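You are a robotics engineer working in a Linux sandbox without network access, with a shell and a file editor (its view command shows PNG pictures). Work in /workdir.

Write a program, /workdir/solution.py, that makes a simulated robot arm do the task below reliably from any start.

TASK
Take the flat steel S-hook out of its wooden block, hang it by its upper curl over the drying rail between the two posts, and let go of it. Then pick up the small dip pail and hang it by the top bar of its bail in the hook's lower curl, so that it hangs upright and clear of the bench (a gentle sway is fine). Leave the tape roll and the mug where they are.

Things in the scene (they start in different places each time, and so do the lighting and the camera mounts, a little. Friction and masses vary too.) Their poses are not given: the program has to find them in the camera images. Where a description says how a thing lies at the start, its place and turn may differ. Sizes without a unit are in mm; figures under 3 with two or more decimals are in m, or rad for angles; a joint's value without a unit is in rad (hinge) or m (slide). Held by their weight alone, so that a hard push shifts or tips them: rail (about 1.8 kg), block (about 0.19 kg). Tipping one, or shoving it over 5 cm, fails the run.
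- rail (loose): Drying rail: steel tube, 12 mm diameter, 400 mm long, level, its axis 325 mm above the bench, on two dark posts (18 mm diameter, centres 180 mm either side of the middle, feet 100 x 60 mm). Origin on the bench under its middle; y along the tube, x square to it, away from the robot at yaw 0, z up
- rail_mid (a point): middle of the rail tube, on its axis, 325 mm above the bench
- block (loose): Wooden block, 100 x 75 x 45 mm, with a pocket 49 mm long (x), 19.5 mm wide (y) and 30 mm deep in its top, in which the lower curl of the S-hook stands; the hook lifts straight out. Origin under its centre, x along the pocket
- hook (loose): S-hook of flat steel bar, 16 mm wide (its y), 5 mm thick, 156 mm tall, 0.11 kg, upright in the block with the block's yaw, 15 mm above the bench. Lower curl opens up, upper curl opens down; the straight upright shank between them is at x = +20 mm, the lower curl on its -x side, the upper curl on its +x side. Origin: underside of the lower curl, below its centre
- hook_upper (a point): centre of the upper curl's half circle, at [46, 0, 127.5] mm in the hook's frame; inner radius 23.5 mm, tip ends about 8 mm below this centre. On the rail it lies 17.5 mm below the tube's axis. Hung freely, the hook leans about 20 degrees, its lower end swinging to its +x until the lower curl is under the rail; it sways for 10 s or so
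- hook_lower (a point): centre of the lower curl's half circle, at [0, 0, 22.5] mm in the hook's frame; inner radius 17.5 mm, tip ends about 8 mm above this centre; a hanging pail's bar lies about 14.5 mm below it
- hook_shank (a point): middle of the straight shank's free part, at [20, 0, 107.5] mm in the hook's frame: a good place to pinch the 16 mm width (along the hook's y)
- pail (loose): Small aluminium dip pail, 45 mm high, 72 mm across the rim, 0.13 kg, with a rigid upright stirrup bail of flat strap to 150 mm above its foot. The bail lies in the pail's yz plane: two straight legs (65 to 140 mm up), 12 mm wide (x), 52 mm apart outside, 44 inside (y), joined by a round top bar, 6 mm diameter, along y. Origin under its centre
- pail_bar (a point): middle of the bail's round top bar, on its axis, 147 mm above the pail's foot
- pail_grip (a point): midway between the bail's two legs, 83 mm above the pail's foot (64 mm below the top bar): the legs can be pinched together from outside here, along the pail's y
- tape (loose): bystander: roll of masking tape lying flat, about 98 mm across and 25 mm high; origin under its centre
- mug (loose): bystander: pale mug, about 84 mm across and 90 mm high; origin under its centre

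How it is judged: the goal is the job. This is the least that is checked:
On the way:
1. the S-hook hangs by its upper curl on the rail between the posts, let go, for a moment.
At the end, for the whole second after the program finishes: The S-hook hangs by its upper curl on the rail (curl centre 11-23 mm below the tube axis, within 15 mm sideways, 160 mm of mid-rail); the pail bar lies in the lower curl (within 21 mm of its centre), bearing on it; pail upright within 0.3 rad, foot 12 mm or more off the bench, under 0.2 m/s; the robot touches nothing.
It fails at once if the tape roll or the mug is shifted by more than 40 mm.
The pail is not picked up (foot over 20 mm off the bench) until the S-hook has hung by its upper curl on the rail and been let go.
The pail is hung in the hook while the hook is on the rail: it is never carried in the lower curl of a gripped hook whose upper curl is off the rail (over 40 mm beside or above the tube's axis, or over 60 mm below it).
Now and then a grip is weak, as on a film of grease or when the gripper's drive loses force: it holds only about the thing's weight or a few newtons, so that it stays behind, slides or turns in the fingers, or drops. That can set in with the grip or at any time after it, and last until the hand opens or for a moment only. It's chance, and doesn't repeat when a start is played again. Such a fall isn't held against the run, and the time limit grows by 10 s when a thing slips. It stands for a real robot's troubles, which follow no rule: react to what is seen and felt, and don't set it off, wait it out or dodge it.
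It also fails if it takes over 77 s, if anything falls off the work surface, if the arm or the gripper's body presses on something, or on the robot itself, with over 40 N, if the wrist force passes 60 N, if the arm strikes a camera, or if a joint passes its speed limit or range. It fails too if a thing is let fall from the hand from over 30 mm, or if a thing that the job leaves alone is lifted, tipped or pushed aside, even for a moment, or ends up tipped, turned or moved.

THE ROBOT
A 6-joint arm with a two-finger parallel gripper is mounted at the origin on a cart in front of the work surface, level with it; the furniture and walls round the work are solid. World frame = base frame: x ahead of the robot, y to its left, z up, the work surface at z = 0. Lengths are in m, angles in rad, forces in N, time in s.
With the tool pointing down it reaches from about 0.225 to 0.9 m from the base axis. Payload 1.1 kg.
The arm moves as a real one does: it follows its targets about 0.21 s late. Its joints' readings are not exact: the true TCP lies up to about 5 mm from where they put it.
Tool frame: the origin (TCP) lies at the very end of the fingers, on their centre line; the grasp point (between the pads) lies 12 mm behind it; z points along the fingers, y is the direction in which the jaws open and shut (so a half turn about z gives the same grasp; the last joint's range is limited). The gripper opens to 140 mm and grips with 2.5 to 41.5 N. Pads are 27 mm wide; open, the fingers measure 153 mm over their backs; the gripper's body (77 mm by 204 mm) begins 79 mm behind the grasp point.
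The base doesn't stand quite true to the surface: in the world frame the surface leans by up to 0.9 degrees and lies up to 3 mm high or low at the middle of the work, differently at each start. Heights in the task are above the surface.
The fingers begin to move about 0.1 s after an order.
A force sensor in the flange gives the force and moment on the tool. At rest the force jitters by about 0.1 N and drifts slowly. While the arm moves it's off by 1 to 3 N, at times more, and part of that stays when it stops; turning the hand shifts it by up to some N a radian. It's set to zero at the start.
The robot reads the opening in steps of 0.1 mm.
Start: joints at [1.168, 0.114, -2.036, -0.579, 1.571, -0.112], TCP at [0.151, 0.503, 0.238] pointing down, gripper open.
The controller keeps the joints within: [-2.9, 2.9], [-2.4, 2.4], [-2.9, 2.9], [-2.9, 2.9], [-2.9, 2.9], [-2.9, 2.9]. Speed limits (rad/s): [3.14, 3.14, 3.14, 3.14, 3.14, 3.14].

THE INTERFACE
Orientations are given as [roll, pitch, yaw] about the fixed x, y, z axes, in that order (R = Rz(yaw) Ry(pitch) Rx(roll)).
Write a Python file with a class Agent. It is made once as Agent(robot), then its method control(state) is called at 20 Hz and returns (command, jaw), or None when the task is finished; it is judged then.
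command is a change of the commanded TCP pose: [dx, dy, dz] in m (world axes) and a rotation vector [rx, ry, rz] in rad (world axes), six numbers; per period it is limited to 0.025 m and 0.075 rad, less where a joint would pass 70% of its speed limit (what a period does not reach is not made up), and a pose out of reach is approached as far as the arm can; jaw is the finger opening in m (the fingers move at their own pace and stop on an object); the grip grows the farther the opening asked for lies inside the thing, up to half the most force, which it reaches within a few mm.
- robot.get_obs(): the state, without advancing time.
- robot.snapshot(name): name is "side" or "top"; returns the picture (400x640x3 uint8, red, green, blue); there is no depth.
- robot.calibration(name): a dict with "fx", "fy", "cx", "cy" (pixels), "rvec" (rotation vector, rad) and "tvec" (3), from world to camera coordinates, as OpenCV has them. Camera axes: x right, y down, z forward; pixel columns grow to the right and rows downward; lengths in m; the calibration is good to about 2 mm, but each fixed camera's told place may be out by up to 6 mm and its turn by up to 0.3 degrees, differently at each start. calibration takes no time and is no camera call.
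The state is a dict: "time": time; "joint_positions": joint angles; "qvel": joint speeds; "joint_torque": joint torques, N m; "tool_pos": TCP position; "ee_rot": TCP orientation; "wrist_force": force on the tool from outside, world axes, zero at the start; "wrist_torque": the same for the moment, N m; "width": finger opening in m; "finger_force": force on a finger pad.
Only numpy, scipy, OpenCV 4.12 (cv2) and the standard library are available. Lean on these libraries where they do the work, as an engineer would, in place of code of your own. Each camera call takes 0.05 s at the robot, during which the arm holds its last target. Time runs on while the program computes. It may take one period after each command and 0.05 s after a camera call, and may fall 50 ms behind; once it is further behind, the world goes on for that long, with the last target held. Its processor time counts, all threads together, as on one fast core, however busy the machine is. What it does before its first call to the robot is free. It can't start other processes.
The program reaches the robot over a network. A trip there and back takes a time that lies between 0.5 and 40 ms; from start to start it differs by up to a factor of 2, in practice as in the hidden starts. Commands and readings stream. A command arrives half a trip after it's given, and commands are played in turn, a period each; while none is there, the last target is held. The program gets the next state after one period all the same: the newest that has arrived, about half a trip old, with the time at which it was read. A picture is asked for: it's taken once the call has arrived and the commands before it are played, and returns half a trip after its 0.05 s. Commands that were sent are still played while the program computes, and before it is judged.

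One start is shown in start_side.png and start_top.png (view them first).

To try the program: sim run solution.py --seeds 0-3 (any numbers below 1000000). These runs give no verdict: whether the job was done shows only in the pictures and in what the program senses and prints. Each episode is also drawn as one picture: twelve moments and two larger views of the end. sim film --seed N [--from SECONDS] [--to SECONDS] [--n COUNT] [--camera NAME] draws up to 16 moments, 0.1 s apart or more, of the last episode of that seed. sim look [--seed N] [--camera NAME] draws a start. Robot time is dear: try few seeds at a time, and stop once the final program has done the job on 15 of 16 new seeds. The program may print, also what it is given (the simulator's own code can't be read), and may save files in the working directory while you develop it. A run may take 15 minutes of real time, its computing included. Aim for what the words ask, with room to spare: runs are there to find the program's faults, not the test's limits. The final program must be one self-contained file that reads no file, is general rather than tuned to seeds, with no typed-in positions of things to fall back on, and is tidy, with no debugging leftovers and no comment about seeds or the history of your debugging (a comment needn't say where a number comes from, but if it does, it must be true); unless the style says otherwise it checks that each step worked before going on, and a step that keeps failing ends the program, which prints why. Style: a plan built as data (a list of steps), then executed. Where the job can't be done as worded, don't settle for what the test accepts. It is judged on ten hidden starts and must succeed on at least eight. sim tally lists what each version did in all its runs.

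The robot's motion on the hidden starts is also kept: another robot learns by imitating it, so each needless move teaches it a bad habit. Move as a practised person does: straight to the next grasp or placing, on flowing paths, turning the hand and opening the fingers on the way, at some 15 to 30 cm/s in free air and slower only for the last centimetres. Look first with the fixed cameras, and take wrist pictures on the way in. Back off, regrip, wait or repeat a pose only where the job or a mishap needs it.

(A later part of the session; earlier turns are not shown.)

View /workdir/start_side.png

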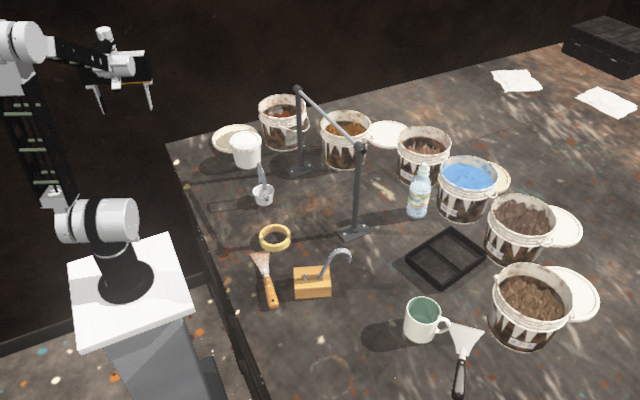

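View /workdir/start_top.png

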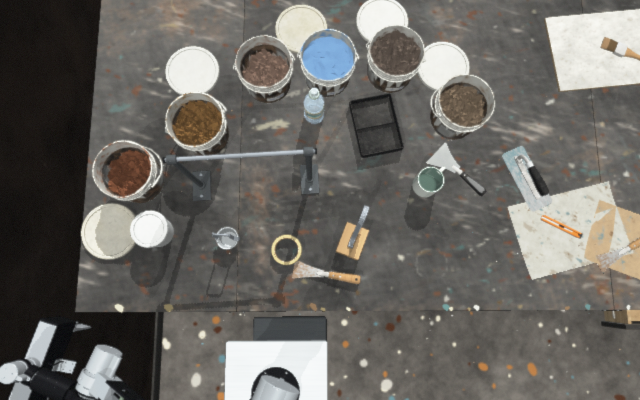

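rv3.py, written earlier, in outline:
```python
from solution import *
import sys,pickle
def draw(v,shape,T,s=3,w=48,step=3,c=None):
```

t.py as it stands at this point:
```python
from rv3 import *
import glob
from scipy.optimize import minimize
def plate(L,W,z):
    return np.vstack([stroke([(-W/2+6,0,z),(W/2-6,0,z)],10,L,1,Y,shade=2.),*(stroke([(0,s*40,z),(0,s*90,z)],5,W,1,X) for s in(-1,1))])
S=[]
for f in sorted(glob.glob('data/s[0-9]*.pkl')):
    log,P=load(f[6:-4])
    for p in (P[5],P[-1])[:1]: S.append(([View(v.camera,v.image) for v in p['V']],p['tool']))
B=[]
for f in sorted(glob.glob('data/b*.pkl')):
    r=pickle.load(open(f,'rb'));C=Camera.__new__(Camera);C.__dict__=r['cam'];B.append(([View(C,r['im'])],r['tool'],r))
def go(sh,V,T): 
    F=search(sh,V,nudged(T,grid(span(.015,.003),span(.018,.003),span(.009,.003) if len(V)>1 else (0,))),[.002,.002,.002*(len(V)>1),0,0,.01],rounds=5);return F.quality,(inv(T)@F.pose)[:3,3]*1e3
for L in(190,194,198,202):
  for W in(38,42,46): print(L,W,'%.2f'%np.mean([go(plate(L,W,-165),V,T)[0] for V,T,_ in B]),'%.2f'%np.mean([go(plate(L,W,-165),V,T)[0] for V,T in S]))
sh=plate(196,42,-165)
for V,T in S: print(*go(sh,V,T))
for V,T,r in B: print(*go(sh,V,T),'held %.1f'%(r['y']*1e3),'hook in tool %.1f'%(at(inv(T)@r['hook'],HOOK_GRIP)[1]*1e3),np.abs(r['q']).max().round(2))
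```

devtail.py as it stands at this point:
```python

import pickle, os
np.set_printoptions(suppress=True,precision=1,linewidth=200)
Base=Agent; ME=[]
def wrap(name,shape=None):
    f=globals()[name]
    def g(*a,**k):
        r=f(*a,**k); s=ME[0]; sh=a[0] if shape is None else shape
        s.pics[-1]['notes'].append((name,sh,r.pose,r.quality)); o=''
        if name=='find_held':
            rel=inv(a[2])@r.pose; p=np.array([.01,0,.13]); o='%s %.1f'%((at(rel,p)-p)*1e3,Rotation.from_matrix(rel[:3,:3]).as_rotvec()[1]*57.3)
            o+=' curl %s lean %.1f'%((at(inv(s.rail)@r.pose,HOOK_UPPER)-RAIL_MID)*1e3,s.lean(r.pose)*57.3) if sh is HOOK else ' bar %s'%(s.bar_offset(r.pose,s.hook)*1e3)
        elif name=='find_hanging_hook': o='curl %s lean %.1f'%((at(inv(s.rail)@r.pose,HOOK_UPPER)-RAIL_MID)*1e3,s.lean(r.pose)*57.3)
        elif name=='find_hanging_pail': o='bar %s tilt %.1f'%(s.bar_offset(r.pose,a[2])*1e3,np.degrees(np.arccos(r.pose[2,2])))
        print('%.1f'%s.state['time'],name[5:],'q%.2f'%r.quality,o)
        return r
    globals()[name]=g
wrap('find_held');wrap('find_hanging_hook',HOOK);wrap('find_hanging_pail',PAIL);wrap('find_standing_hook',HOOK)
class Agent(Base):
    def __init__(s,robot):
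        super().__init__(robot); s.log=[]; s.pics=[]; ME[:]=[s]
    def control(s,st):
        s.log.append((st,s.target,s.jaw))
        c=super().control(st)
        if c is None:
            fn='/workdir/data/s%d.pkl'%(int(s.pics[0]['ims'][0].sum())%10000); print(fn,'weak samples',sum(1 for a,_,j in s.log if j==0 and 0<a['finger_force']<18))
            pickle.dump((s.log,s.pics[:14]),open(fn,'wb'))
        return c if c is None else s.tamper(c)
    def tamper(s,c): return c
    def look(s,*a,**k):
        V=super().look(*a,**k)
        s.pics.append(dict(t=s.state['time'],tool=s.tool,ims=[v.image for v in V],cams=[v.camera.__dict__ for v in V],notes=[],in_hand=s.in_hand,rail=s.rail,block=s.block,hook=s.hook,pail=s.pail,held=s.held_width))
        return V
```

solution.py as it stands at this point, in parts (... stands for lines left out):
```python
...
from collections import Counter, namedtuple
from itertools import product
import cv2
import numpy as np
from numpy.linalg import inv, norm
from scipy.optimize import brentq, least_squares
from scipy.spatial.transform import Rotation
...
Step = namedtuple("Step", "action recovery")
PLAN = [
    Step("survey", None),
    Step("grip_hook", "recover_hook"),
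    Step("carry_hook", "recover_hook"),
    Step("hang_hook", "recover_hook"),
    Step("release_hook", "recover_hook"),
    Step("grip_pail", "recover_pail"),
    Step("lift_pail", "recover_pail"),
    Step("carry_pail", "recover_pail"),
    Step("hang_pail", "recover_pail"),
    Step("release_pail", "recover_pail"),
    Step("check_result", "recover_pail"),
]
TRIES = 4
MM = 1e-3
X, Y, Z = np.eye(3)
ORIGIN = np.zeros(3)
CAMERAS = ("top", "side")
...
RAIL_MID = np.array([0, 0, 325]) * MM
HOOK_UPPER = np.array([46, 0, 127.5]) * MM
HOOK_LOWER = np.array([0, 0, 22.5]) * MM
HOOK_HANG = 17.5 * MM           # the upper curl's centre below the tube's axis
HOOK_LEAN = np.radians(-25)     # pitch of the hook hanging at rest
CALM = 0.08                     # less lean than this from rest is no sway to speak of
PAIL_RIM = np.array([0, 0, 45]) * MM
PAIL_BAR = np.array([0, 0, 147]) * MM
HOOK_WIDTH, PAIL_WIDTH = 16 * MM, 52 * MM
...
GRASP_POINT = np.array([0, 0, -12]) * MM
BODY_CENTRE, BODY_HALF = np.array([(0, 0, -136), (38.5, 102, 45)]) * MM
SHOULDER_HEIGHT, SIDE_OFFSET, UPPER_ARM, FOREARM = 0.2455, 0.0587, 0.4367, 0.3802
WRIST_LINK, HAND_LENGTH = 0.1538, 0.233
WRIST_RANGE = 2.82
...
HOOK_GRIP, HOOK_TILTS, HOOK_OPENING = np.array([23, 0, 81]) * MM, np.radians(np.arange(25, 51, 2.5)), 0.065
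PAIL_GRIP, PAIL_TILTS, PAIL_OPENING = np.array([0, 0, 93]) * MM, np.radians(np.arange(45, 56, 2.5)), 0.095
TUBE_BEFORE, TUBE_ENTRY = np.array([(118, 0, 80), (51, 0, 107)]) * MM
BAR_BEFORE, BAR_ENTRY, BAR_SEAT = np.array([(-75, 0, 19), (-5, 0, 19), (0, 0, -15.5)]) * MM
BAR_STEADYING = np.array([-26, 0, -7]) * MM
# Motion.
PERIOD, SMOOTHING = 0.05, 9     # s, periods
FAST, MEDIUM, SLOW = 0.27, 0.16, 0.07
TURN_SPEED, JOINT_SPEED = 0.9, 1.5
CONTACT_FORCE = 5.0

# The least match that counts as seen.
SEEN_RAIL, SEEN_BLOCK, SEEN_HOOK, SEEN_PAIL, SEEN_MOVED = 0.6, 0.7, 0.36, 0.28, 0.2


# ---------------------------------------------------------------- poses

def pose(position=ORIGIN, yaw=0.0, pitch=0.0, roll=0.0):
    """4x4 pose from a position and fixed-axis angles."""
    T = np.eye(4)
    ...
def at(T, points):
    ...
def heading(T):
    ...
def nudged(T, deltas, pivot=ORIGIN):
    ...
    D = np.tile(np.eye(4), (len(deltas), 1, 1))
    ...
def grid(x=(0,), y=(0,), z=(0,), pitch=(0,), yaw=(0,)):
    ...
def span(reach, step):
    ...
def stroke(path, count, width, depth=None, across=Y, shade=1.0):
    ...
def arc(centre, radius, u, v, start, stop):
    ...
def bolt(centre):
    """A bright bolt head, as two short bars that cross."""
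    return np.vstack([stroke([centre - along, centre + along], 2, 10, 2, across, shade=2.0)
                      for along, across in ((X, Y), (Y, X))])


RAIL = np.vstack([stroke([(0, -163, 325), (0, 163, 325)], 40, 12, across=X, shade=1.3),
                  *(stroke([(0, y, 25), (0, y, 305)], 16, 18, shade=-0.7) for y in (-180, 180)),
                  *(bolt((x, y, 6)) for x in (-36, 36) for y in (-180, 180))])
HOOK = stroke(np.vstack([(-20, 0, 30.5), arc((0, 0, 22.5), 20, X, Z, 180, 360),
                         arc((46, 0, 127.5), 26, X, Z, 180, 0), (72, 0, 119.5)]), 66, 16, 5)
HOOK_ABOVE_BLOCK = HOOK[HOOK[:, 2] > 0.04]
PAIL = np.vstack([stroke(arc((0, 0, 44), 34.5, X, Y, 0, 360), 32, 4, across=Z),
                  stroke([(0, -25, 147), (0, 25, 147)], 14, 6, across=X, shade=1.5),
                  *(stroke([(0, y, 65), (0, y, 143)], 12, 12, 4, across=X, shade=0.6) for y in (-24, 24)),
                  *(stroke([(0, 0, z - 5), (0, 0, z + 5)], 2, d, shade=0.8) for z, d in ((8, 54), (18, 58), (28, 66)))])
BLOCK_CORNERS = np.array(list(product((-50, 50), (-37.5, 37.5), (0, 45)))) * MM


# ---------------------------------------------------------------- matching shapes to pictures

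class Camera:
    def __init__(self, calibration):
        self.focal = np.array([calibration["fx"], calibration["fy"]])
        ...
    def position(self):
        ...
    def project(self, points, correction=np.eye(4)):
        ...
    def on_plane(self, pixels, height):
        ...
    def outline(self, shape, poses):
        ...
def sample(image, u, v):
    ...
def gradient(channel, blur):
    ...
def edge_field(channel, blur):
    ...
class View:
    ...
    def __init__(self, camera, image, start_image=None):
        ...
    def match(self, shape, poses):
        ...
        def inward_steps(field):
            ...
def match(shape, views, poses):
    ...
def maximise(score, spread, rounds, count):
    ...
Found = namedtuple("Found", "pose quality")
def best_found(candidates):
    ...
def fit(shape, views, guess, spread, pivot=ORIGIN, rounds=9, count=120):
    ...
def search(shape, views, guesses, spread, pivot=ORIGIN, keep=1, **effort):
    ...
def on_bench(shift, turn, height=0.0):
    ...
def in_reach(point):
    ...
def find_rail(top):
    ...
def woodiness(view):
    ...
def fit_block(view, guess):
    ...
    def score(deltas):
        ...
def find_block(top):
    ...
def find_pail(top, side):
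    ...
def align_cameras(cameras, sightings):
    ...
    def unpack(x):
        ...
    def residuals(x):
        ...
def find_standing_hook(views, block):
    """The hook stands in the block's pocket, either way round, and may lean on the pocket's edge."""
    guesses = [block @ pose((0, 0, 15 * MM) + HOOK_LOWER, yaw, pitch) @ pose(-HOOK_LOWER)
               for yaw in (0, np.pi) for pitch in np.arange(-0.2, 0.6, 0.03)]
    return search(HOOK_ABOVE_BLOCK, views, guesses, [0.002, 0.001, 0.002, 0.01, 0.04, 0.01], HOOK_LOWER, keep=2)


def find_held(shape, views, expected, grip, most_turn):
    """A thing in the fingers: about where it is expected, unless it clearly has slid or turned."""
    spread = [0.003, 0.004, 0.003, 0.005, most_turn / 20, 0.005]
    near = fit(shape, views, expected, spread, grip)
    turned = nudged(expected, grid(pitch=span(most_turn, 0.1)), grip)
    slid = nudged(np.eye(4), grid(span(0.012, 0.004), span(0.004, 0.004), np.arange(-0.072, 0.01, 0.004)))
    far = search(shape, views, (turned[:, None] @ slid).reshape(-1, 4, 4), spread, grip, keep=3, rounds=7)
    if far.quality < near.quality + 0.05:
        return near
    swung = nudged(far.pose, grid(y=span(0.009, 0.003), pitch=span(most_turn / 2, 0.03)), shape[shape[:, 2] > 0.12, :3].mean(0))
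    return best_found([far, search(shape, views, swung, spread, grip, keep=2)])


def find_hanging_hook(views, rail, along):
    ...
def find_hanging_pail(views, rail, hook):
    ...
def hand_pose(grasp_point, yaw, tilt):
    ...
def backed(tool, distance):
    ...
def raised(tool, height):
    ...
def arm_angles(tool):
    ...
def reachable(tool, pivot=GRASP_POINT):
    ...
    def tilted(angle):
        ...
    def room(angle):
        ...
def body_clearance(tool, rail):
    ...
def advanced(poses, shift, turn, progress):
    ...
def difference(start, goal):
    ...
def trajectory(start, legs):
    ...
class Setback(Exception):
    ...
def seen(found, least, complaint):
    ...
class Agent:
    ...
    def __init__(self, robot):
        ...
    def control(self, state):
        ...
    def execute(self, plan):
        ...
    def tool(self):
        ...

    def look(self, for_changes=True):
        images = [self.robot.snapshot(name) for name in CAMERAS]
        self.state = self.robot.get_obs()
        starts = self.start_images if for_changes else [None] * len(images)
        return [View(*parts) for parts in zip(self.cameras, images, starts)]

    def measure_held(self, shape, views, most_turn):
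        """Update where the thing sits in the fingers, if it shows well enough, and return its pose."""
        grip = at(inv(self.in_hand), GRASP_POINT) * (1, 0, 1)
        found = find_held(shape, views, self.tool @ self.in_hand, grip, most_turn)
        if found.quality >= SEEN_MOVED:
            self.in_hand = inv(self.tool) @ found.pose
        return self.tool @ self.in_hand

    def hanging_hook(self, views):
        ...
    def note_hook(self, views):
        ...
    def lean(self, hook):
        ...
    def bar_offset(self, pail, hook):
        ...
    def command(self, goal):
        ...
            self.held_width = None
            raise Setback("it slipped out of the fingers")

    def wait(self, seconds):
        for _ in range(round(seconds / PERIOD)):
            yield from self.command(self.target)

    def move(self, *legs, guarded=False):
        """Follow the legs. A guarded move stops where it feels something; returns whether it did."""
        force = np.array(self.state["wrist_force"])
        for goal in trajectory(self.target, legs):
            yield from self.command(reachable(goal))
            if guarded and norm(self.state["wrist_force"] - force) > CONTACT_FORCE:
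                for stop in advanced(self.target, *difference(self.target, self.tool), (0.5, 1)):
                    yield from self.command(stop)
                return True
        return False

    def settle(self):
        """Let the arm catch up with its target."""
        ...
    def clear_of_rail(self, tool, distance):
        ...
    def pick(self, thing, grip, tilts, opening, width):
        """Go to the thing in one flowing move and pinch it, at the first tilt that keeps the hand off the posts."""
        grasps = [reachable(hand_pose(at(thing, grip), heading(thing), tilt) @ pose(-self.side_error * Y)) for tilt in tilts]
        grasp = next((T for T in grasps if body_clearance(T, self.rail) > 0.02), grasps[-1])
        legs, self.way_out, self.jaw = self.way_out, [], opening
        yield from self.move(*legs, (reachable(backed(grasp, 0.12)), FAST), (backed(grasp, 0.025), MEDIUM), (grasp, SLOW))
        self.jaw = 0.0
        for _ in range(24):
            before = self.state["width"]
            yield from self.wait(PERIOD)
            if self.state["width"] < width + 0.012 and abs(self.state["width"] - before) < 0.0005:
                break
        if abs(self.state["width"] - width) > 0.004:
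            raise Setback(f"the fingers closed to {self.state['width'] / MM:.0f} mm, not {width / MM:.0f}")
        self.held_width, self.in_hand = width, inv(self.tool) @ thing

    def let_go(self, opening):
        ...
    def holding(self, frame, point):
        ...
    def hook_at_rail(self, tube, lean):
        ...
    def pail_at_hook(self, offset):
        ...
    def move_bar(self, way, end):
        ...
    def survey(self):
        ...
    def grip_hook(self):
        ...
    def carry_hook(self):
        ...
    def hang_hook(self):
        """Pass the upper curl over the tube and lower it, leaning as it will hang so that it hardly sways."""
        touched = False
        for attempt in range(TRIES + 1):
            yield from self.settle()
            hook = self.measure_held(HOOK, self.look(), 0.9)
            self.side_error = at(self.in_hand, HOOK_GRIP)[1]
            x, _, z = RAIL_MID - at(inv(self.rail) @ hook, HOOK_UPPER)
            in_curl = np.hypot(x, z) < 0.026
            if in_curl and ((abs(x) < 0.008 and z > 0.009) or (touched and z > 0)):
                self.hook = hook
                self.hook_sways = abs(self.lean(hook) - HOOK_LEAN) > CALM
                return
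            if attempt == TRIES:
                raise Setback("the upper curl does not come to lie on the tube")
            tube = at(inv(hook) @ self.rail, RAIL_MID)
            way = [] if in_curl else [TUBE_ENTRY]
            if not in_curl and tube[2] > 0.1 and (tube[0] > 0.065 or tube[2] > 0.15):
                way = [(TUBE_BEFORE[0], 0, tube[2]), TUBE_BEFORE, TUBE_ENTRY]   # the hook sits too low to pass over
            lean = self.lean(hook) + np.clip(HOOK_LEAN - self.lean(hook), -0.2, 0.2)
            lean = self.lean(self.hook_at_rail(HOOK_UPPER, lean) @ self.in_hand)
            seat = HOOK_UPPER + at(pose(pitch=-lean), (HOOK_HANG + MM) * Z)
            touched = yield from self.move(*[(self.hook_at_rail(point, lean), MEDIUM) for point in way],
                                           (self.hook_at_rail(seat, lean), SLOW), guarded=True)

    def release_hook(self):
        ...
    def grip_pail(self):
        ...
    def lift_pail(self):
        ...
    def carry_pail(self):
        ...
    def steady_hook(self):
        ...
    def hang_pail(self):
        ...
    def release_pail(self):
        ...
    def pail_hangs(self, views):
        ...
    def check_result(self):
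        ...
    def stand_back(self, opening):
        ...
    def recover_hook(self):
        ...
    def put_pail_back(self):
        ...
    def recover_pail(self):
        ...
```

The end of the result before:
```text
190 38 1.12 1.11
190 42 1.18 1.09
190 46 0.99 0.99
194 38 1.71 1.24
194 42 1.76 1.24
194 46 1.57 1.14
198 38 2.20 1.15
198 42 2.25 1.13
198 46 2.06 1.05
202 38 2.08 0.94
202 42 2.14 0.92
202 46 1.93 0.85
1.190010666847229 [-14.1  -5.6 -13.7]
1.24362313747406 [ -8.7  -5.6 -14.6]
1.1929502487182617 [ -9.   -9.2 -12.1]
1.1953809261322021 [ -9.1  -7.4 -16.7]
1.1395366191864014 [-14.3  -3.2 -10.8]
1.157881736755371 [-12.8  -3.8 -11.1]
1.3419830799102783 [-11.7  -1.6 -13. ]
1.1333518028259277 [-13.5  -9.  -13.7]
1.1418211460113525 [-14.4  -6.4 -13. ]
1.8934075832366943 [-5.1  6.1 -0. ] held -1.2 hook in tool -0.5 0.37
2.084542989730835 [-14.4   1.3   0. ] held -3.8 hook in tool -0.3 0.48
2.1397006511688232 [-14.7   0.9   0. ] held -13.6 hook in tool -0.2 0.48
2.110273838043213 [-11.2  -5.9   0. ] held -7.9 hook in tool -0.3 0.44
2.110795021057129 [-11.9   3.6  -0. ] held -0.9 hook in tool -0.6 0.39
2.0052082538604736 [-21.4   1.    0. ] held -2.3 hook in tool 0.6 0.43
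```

```bash
cd /workdir; sed -i 's/^for L in(190,194,198,202)/for L in()/; s/plate(196,42,-165)/plate(197,40,-178)/; s/(-W\/2+6,0,z),(W\/2-6,0,z)/(-W\/2-4,0,z),(W\/2-16,0,z)/; s/(0,s\*40,z),(0,s\*90,z)/(-10,s*40,z),(-10,s*90,z)/' t.py; python3 t.py; cat solution.py devtail.py > dev.py; sim run dev.py --seeds 25,214 | tee o.txt; python3 rv3.py 3680
```

View /workdir/z.png

```text
1.7640361785888672 [  5.1  -4.8 -11.4]
1.2836284637451172 [ 4.4 -5.3 -5.1]
1.4970903396606445 [ 7.8 -9.2 -9.4]
1.2038036584854126 [ 3.6 -7.1 -6.8]
1.3949856758117676 [  8.5  -2.5 -11.8]
1.240074872970581 [ 6.3 -2.4 -9.3]
1.3564592599868774 [-2.  -1.8  0.6]
1.1865164041519165 [ 2.4 -8.3 -7. ]
1.3917591571807861 [  7.5  -5.2 -13.9]
2.127932071685791 [ 8.4  3.3 -0. ] held -1.2 hook in tool -0.5 0.37
2.3616085052490234 [0.4 0.3 0. ] held -3.8 hook in tool -0.3 0.48
2.2840821743011475 [-0.2 -1.4  0. ] held -13.6 hook in tool -0.2 0.48
2.3844172954559326 [ 2.6 -6.5  0. ] held -7.9 hook in tool -0.3 0.44
2.3613662719726562 [ 2.4  2.  -0. ] held -0.9 hook in tool -0.6 0.39
2.3477396965026855 [-5.   0.3  0. ] held -2.3 hook in tool 0.6 0.43
seed 25: ran (20.78 s, 0.44 s of it while the program computed)
  peaks (forces smoothed over 0.04 s; joint_speed as a share of its limit): {'wrist_N': 1.97, 'joint_speed': 0.45}
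  printed:
    0.2 standing_hook q0.69 
    7.9 held q0.84 [ 1.  14.4 -5.1] 1.5 curl [-81.9  14.7   9. ] lean -23.6
    9.6 held q0.70 [ 0.4  0.8 -3.7] 1.4 curl [  2.1   1.5 -20.8] lean -23.8
    10.1 hanging_hook q0.86 curl [  0.2  -7.2 -18.8] lean -29.5
    16.4 hanging_hook q1.12 curl [ -0.1  -6.9 -19. ] lean -27.6
    16.4 held q0.67 [-3.3 -7.7 -1.9] 0.8 bar [-74.3  -5.8  18.8]
    18.0 held q0.48 [ 0.4 -0.6  0.3] -0.1 bar [  0.3   0.  -13.6]
    18.0 hanging_hook q0.80 curl [ -1.3  -9.  -17.7] lean -26.6
    19.4 hanging_hook q0.82 curl [ -1.3  -8.5 -17.5] lean -25.6
    19.4 hanging_pail q0.66 bar [  1.9   1.9 -19.1] tilt 0.4
    Done at 19.5 s: the pail hangs in the hook on the rail.
    /workdir/data/s3680.pkl weak samples 52
seed 214: ran (21.42 s, 0.42 s of it while the program computed)
  peaks (forces smoothed over 0.04 s; joint_speed as a share of its limit): {'wrist_N': 1.86, 'joint_speed': 0.42}
  printed:
    0.2 standing_hook q0.62 
    8.3 held q0.65 [ 3.7  5.8 -2.9] 1.0 curl [-80.5   5.8  12. ] lean -24.1
    10.0 held q0.45 [0.3 0.4 1.3] 0.2 curl [ -0.3   1.2 -16. ] lean -25.0
    10.4 hanging_hook q0.58 curl [  0.3   2.  -17.6] lean -24.5
    16.9 hanging_hook q0.74 curl [ -0.1   1.7 -16.9] lean -24.7
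    16.9 held q0.26 [-6.1  6.8 -0.8] 0.7 bar [-81.1   8.4  18.4]
    18.6 held q0.20 [ 3.3 -1.3  3.3] 1.5 bar [  3.8  -0.5 -10.6]
    18.6 hanging_hook q0.63 curl [  0.    1.8 -17. ] lean -24.5
    20.1 hanging_hook q0.64 curl [ -0.7   1.7 -16.4] lean -24.9
    20.1 hanging_pail q0.50 bar [ -0.2  -2.5 -18.6] tilt 0.7
    Done at 20.1 s: the pail hangs in the hook on the rail.
    /workdir/data/s9470.pkl weak samples 2
seed 25 drawn, picture: /workdir/pics/film_91_25.png
seed 214 drawn, picture: /workdir/pics/film_91_214.png
2 run
```

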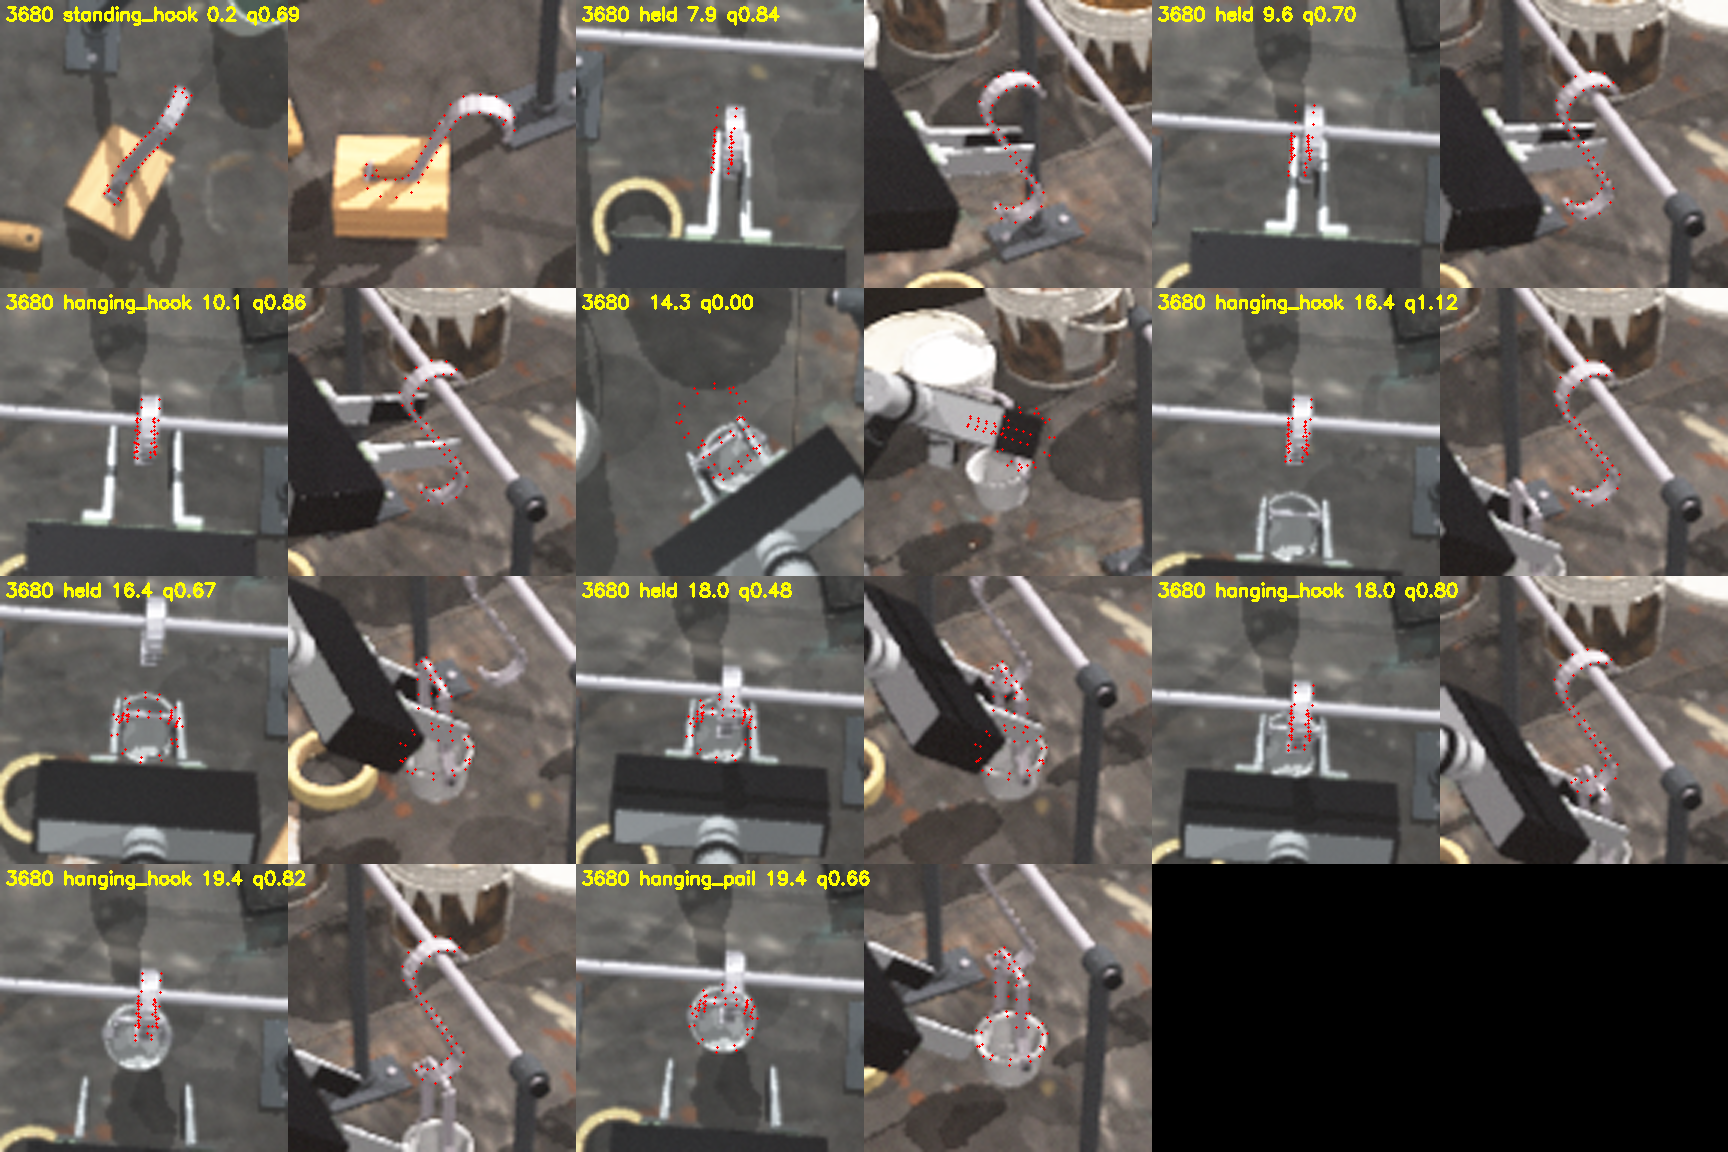

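```bash
cd /workdir; cat > t.py <<'E'
from rv3 import *
import glob
def plate(L,W,z,x=0):
    return np.vstack([stroke([(x-W/2+6,0,z),(x+W/2-6,0,z)],10,L,1,Y,shade=2.),*(stroke([(x,s*40,z),(x,s*90,z)],5,W,1,X) for s in(-1,1))])
def fingers(o): return np.vstack([stroke([(0,s*(o/2+3.3),-80),(0,s*(o/2+3.3),-35)],8,6.6,27) for s in(-1,1)])
L=[(f,*load(f[6:-4])) for f in sorted(glob.glob('data/s[0-9]*.pkl'))]
fresh=lambda p:[View(v.camera,v.image) for v in p['V']]
for f,log,P in L:
    p=P[5];F=search(plate(197,40,-195),fresh(p),nudged(p['tool'],grid(span(.015,.003),span(.018,.003),span(.021,.003))),[.002,.002,.002,0,0,.01]);print('%.2f'%F.quality,(inv(p['tool'])@F.pose)[:3,3]*1e3)
def go(sh,v,T):
    F=search(sh,[v],nudged(T,grid(span(.012,.003),span(.018,.002))),[.003,.002,0,0,0,.005],rounds=5,count=64);return '%5.1f(%.2f)'%((inv(T)@F.pose)[1,3]*1e3,F.quality)
pl=plate(197,40,-195)
for f in sorted(glob.glob('data/b*.pkl')):
    r=pickle.load(open(f,'rb'));C=Camera.__new__(Camera);C.__dict__=r['cam'];v=View(C,r['im']);print(go(pl,v,r['tool']),go(np.vstack([pl,fingers(65)]),v,r['tool']),'held %.1f'%(r['y']*1e3))
for f,log,P in L:
    o=f
    for p in P[1:]:
        n=[n for n in p['notes'] if n[0]=='find_held']
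        if n:
            v=fresh(p)[0];fg=fingers(p['held']*1e3)
            o+=' | '+go(pl,v,p['tool'])+go(fg,v,p['tool'])+go(np.vstack([pl,fg]),v,p['tool'])+' %5.1f'%(at(inv(p['tool'])@n[0][2],(0,0,.1))[1]*1e3)
    print(o)
E
python3 t.py
```

```text
1.76 [-4.8 -4.8  5.4]
1.29 [-4.8 -5.3 10.9]
1.49 [-2.3 -9.2  7.8]
1.01 [-6.1 -6.6 10.7]
1.40 [-1.3 -2.5  4.8]
1.20 [-8.4 -3.1 13.4]
1.36 [-11.7  -1.8  17.4]
1.19 [-6.5 -8.2  9. ]
1.40 [-2.1 -5.2  2.5]
1.23 [-2.1 -5.1  5.9]
 -0.2(1.95)  -0.0(1.08) held -1.2
 -1.2(2.21)  -1.2(1.23) held -3.8
 -4.4(1.96)  -4.5(1.11) held -13.6
 -7.4(2.26)  -7.5(1.26) held -7.9
 -0.3(2.21)  -0.3(1.23) held -0.9
 -0.3(2.17)  -0.2(1.21) held -2.3
data/s1358.pkl |  -4.2(0.72) -7.7(0.68) -6.8(0.69)  -7.0 |  10.1(0.48) -2.0(0.68) -8.2(0.56)  -3.7 |  -4.3(1.70) -8.7(0.51) -4.2(0.97)  -6.6 |  -3.5(1.77) -8.3(0.39) -3.5(1.00)  -7.6
data/s2986.pkl |  -1.2(0.40) -8.2(0.68) -6.9(0.52)  -3.6 |   2.4(0.62) -4.8(0.66) -5.0(0.67)  -4.3 |  -4.5(1.78) -9.0(0.50) -4.6(1.01)  -4.0 |  -3.4(1.84)-11.0(0.35) -3.3(1.05)  -5.8
data/s3304.pkl | -12.1(0.68)-12.1(0.68)-11.2(0.68)  -7.9 | -10.8(0.85)-12.0(0.69)-11.7(0.78)  -8.6 |  -8.1(1.77)-13.2(0.48) -7.6(1.07)  -9.4 |  -7.6(1.86)-12.7(0.42) -6.9(1.12) -13.0
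data/s3680.pkl |   8.4(0.50) -8.1(0.68) -8.2(0.55) -14.0 |  -4.8(0.42) -2.0(0.57) -3.6(0.46) -14.8 |  -7.4(0.70)-10.3(0.65)-10.5(0.61)  -6.4 |  -6.3(0.92) -9.2(0.58) -9.9(0.63)  -5.8
data/s4219.pkl |  -0.8(1.92) -5.0(0.35) -0.6(1.16)  -1.6 |  -1.4(1.88) -5.6(0.52) -0.8(1.18)  -1.7 |  -1.8(1.88) -7.8(0.46) -1.8(1.07)  -3.0 |  -1.8(1.91) -7.3(0.44) -1.4(1.09)  -6.7
data/s5639.pkl |  13.4(0.62)  0.1(0.69) -4.2(0.63)  -1.0 |  -6.0(0.80) -5.9(0.69) -5.5(0.74)  -1.5 |  -1.9(1.62) -7.1(0.49) -1.3(1.00)  -2.2 |  -1.0(1.76)  3.8(0.37) -0.7(1.00)  -5.3
data/s6893.pkl |   0.4(0.92) -3.7(0.65)  1.3(0.69)  -0.7 |  -0.1(1.22)  2.0(0.62)  0.7(0.86)  -2.5 |  -1.0(1.78)  2.8(0.51) -0.6(1.02)   3.9 |  -0.4(1.76)  4.4(0.49) -0.7(1.01)   3.5
data/s8244.pkl |  -3.6(0.50)-10.1(0.67) -4.0(0.54)  -4.4 |   4.7(0.45)-12.2(0.70) -4.4(0.56)  -6.2 |  -7.7(1.78)-12.7(0.51) -7.6(1.01)  -8.1 |  -6.4(1.76) -1.4(0.41) -6.4(0.99)  -9.2
data/s8594.pkl |  -4.8(0.72) -2.1(0.66) -2.1(0.68)  -3.3 |  -4.0(0.76) -8.2(0.65) -3.0(0.69)  -4.8 |  -4.7(1.73)-10.5(0.43) -4.6(0.98)  -4.6 |  -4.1(1.83)-10.1(0.41) -4.0(1.03) -10.0
data/s9470.pkl |  -4.4(0.49) -3.8(0.67) -2.3(0.56)  -5.1 |  -6.2(0.57) -4.1(0.73) -5.2(0.61)  -5.3 |  -4.4(1.66)-10.5(0.41) -4.1(0.96) -12.1 |  -4.1(1.70)  0.5(0.47) -3.7(0.99) -10.8
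```

```bash
cd /workdir; cp solution.py v17.py; python3 - <<'E'
def rep(s,a,b):
    assert s.count(a)==1,a
    return s.replace(a,b)
s=open('solution.py').read()
s=rep(s,"SEEN_PAIL, SEEN_MOVED = 0.6, 0.7, 0.36, 0.28, 0.2","SEEN_PAIL, SEEN_PLATE, SEEN_MOVED = 0.6, 0.7, 0.36, 0.28, 1.2, 0.2")
s=rep(s,"BLOCK_CORNERS = np","""# The pale plate on the back of the gripper's body, in the tool frame.
HAND_PLATE = np.vstack([stroke([(-14, 0, -192), (14, 0, -192)], 10, 197, 1, shade=2.0),
                        *(stroke([(0, y, -192), (0, y + 50, -192)], 5, 40, 1, across=X) for y in (-90, 40))])
BLOCK_CORNERS = np""")
s=rep(s,"BLOCK_CORNERS = np.array(list(product((-50, 50), (-37.5, 37.5), (0, 45)))) * MM\n","")
s=rep(s,"# The pale plate","BLOCK_CORNERS = np.array(list(product((-50, 50), (-37.5, 37.5), (0, 45)))) * MM\n# The pale plate")
s=rep(s,"spread = [0.003, 0.004, 0.003, 0.005, most_turn / 20, 0.005]","spread = [0.003, 0.001, 0.003, 0.005, most_turn / 20, 0.005]")
s=rep(s,"grid(span(0.012, 0.004), span(0.004, 0.004), np.arange(-0.072, 0.01, 0.004))","grid(x=span(0.012, 0.003), z=np.arange(-0.072, 0.01, 0.003))")
s=rep(s,"span(most_turn, 0.1)","span(most_turn, 0.075)")
s=rep(s,"grid(y=span(0.009, 0.003), pitch=span(most_turn / 2, 0.03))","grid(pitch=span(most_turn / 2, 0.03))")
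s=rep(s,'''def find_held(''','''def find_hand(top, tool):
    """The tool's pose as the top camera sees it, near the pose that is read."""
    guesses = nudged(tool, grid(x=span(0.018, 0.003), y=span(0.018, 0.002)))
    return search(HAND_PLATE, [top], guesses, [0.003, 0.002, 0, 0, 0, 0.005], rounds=5, count=64)


def find_held(''')
s=rep(s,'''    def measure_held(self, shape, views, most_turn):
        """Update where the thing sits in the fingers, if it shows well enough, and return its pose."""
        grip = at(inv(self.in_hand), GRASP_POINT) * (1, 0, 1)
''','''    def sight_hand(self, top_image):
        """Update the hand's sideways error, if its plate shows well enough."""
        found = find_hand(View(self.cameras[0], top_image), self.tool)
        if found.quality >= SEEN_PLATE:
            self.side_error = (inv(self.tool) @ found.pose)[1, 3]

    def measure_held(self, shape, views, most_turn):
        """Update where the thing sits in the fingers, if it shows well enough, and return its pose."""
        self.sight_hand(views[0].image)
        grip = at(inv(self.in_hand), GRASP_POINT) * (1, 0, 1)
        self.in_hand[1, 3] += self.side_error - at(self.in_hand, grip)[1]   # it lies midway between the fingers
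''')
s=rep(s,"            self.side_error = at(self.in_hand, HOOK_GRIP)[1]\n","")
s=rep(s,'''    def move(self, *legs, guarded=False):
        """Follow the legs. A guarded move stops where it feels something; returns whether it did."""
        force = np.array(self.state["wrist_force"])
        for goal in trajectory(self.target, legs):
''','''    def move(self, *legs, guarded=False):
        return self.follow(trajectory(self.target, legs), guarded)

    def follow(self, poses, guarded=False):
        """One pose a period. A guarded move stops where it feels something; returns whether it did."""
        force = np.array(self.state["wrist_force"])
        for goal in poses:
''')
s=rep(s,'''        """Go to the thing in one flowing move and pinch it, at the first tilt that keeps the hand off the posts."""
''','''        """Go to the thing in one flowing move and pinch it, at the first tilt that keeps the hand off the posts.

        A picture on the way in centres the fingers, so that they do not drag the thing or its block aside.
        """
''')
s=rep(s,'''        yield from self.move(*legs, (reachable(backed(grasp, 0.12)), FAST), (backed(grasp, 0.025), MEDIUM), (grasp, SLOW))
''','''        legs += [(reachable(backed(grasp, 0.12)), FAST), (backed(grasp, 0.025), MEDIUM), (grasp, SLOW)]
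        approach, last_stretch = np.split(trajectory(self.target, legs), [-12])
        yield from self.follow(approach)
        allowed_for, image = self.side_error, self.robot.snapshot("top")
        self.state = self.robot.get_obs()
        self.sight_hand(image)
        blend = np.sin(np.linspace(0, np.pi / 2, len(last_stretch))) ** 2
        yield from self.follow(advanced(last_stretch, (allowed_for - self.side_error) * grasp[:3, 1], ORIGIN, blend))
''')
open('solution.py','w').write(s)
s=open('devtail.py').read()
s=s.replace("    def tamper(s,c)","    def sight_hand(s,im):\n        super().sight_hand(im); print('   side %.1f q%.2f'%(s.side_error*1e3,find_hand(View(s.cameras[0],im),s.tool).quality))\n    def tamper(s,c)")
open('devtail.py','w').write(s)
E
cat solution.py devtail.py > dev.py; sim run dev.py --seeds 25,203,214,215 | grep -v -e drawn -e printed; sim tally | tail -1
```

```text
seed 25: ran (20.93 s, 0.47 s of it while the program computed)
  peaks (forces smoothed over 0.04 s; joint_speed as a share of its limit): {'wrist_N': 1.89, 'joint_speed': 0.44}
    0.2 standing_hook q0.69 
       side -3.8 q2.04
       side -3.8 q0.52
    7.9 held q0.78 [0.6 0.2 3.2] 0.7 curl [-86.    1.4  16.9] lean -24.5
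       side -3.8 q0.64
    9.6 held q0.70 [0.2 1.6 0.6] -0.5 curl [ -0.3   2.  -15.9] lean -25.6
    10.1 hanging_hook q0.90 curl [  0.7   4.  -19.5] lean -26.3
       side -3.8 q1.06
    16.4 hanging_hook q1.19 curl [  1.1   4.  -18.6] lean -25.5
       side -7.3 q1.24
    16.4 held q0.64 [-2.9 -0.6 -1.4] 0.8 bar [-76.7   5.   17.9]
       side -7.3 q1.15
    18.1 held q0.49 [ 1.5 -1.1 -0.7] 0.2 bar [  1.6   0.2 -14.5]
    18.1 hanging_hook q0.87 curl [  0.6   3.3 -18.4] lean -25.9
    19.6 hanging_hook q0.92 curl [ -0.1   2.6 -18.1] lean -25.3
    19.6 hanging_pail q0.65 bar [  0.8   4.7 -19.6] tilt 1.1
    Done at 19.6 s: the pail hangs in the hook on the rail.
    /workdir/data/s3680.pkl weak samples 1
seed 203: ran (20.52 s, 0.45 s of it while the program computed)
  peaks (forces smoothed over 0.04 s; joint_speed as a share of its limit): {'wrist_N': 6.05, 'joint_speed': 0.4}
    0.2 standing_hook q1.07 
       side -7.2 q2.30
       side -7.2 q0.81
    7.7 held q0.74 [1.8 0.2 2.9] -0.6 curl [-85.1   1.1  17.5] lean -25.7
       side -6.7 q1.22
    9.4 held q0.70 [0.6 1.3 0.6] -0.2 curl [ -0.    1.5 -14.1] lean -25.6
    9.9 hanging_hook q0.79 curl [ -0.4   2.2 -15.3] lean -23.4
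       side -8.4 q1.25
    16.1 hanging_hook q1.04 curl [  0.5   2.1 -15.3] lean -24.2
       side -7.7 q1.86
    16.1 held q0.44 [-1.9  0.1 -0.6] 0.4 bar [-80.    2.8  19.1]
       side -7.6 q2.03
    17.8 held q0.36 [ 0.6  1.4 -0.8] 0.2 bar [  0.7   1.9 -15. ]
    17.8 hanging_hook q0.88 curl [  0.4   2.2 -14.8] lean -24.3
    19.2 hanging_hook q0.84 curl [  0.3   2.3 -15.4] lean -23.9
    19.2 hanging_pail q0.60 bar [  0.6   2.3 -18.8] tilt 0.8
    Done at 19.2 s: the pail hangs in the hook on the rail.
    /workdir/data/s3304.pkl weak samples 1
seed 214: ran (21.6 s, 0.44 s of it while the program computed)
  peaks (forces smoothed over 0.04 s; joint_speed as a share of its limit): {'wrist_N': 1.87, 'joint_speed': 0.41}
    0.2 standing_hook q0.62 
       side -2.1 q2.27
       side -2.1 q0.52
    8.3 held q0.65 [ 3.8  1.9 -1.9] 1.2 curl [-80.7   3.1  12.9] lean -23.9
       side -2.1 q0.60
    10.0 held q0.43 [0.2 2.  1.9] -0.1 curl [ -0.7   1.1 -15.1] lean -25.2
    10.5 hanging_hook q0.58 curl [ -0.5   2.3 -16.6] lean -24.7
       side -2.7 q1.70
    17.1 hanging_hook q0.75 curl [ -0.4   2.3 -16.6] lean -24.8
       side -4.8 q1.76
    17.1 held q0.23 [-9.3  0.6  5.3] 0.2 bar [-85.    3.7  25. ]
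       side -4.3 q1.79
    18.8 held q0.17 [1.4 0.4 2.6] 0.8 bar [  1.7   0.1 -11.5]
    18.8 hanging_hook q0.64 curl [ -0.5   2.2 -16.5] lean -24.9
    20.2 hanging_hook q0.64 curl [ -0.7   2.5 -16.4] lean -24.4
    20.2 hanging_pail q0.50 bar [  0.5   0.1 -17. ] tilt 0.5
    Done at 20.3 s: the pail hangs in the hook on the rail.
    /workdir/data/s9470.pkl weak samples 1
seed 215: ran (20.27 s, 0.47 s of it while the program computed)
  peaks (forces smoothed over 0.04 s; joint_speed as a share of its limit): {'wrist_N': 1.81, 'joint_speed': 0.35}
    0.2 standing_hook q0.57 
       side -8.3 q2.14
       side -8.3 q0.58
    7.8 held q0.73 [ 3.2  0.9 -4. ] -0.2 curl [-80.9   1.8  11.9] lean -25.3
       side -8.3 q0.56
    9.5 held q0.64 [1.2 1.3 1.1] -0.2 curl [  0.5   1.  -15.2] lean -25.4
    10.0 hanging_hook q0.90 curl [  1.8   1.3 -21. ] lean -28.2
       side -8.3 q1.11
    15.8 hanging_hook q1.07 curl [ -0.4   0.8 -19.7] lean -27.3
       side -8.7 q1.48
    15.8 held q0.54 [ 0.7 -0.1  2. ] 1.2 bar [-70.    3.9  21.1]
       side -8.1 q1.61
    17.5 held q0.42 [ 1.6 -0.1 -0.6] 0.1 bar [  1.7  -0.  -14.4]
    17.5 hanging_hook q0.86 curl [ -0.2   0.9 -19.8] lean -27.7
    18.9 hanging_hook q0.88 curl [ -0.1   1.  -19.7] lean -25.8
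    18.9 hanging_pail q0.53 bar [  1.    0.  -17.8] tilt 0.9
    Done at 19.0 s: the pail hangs in the hook on the rail.
    /workdir/data/s9733.pkl weak samples 1
4 run
The program as it stands hasn't run.
```

```bash
cd /workdir; sim tally | tail -3; python3 rv3.py 9470
```

View /workdir/z.png

```text
version 19, tA.py: 6 runs, on seeds 7,11,20,22,25,203; peak wrist force 3 N, highest fall 0 mm, largest shift of a thing to be left alone 10 mm
version 20, dev.py: 4 runs, on seeds 25,203,214-215; peak wrist force 6 N, highest fall 2 mm, largest shift of a thing to be left alone 1 mm
The program as it stands hasn't run.
```

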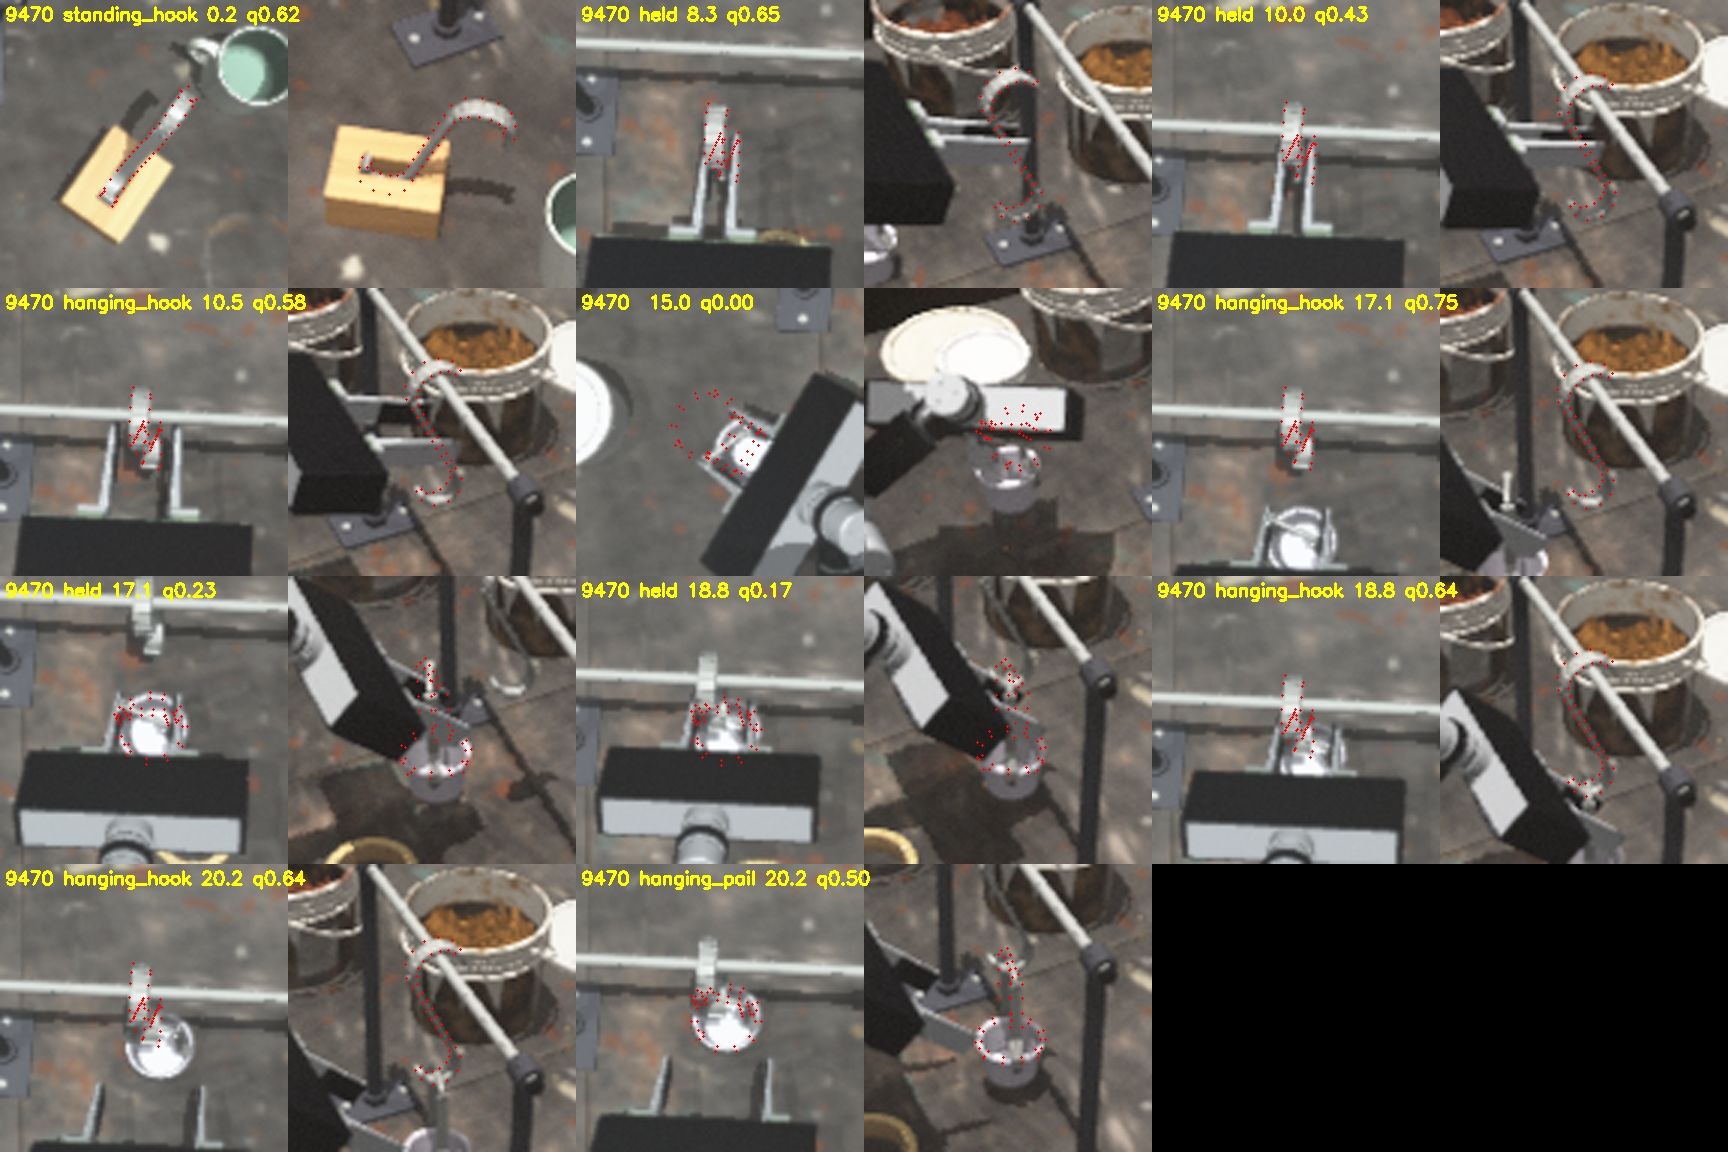

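```bash
cd /workdir; cat > t.py <<'E'
from rv3 import *
import glob
log,P=load(9470);T=P[1]['pail'];V=P[0]['V'];print(T[:3,3],heading(T)*57.3,[round(s['width']*1e3,1) for s,_,j in log if j==0 and s['time']>13][::8])
for y in np.arange(-10,80,5):
    G=T@pose(yaw=np.radians(y)-heading(T));print(y,['%.2f'%fit(PAIL,v,G,on_bench(.002,1e-4,.001)).quality for v in (V[:1],V[1:],V)])
cv2.imwrite('z.png',np.vstack([np.hstack([draw(v,PAIL,T,10,26,k) for v in V]+[draw(v,PAIL,P[5]['notes'][1][2],10,26,k) for v in P[5]['V'][:1]]) for k in (1,80)]))
E
python3 t.py
```

View /workdir/z.png

```text
[ 0.5  0.2 -0. ] 58.73812273811871 [95.0, 50.8, 50.8, 50.8, 50.8, 50.8, 50.8, 50.8, 50.8, 50.8, 50.8, 50.8]
-10 ['0.28', '0.39', '0.30']
-5 ['0.29', '0.42', '0.32']
0 ['0.29', '0.44', '0.33']
5 ['0.29', '0.45', '0.34']
10 ['0.30', '0.46', '0.35']
15 ['0.30', '0.48', '0.36']
20 ['0.31', '0.54', '0.38']
25 ['0.32', '0.63', '0.43']
30 ['0.35', '0.67', '0.46']
35 ['0.37', '0.66', '0.47']
40 ['0.37', '0.62', '0.46']
45 ['0.34', '0.58', '0.43']
50 ['0.32', '0.54', '0.40']
55 ['0.32', '0.49', '0.40']
60 ['0.33', '0.47', '0.40']
65 ['0.32', '0.47', '0.39']
70 ['0.29', '0.45', '0.36']
75 ['0.27', '0.43', '0.35']
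```

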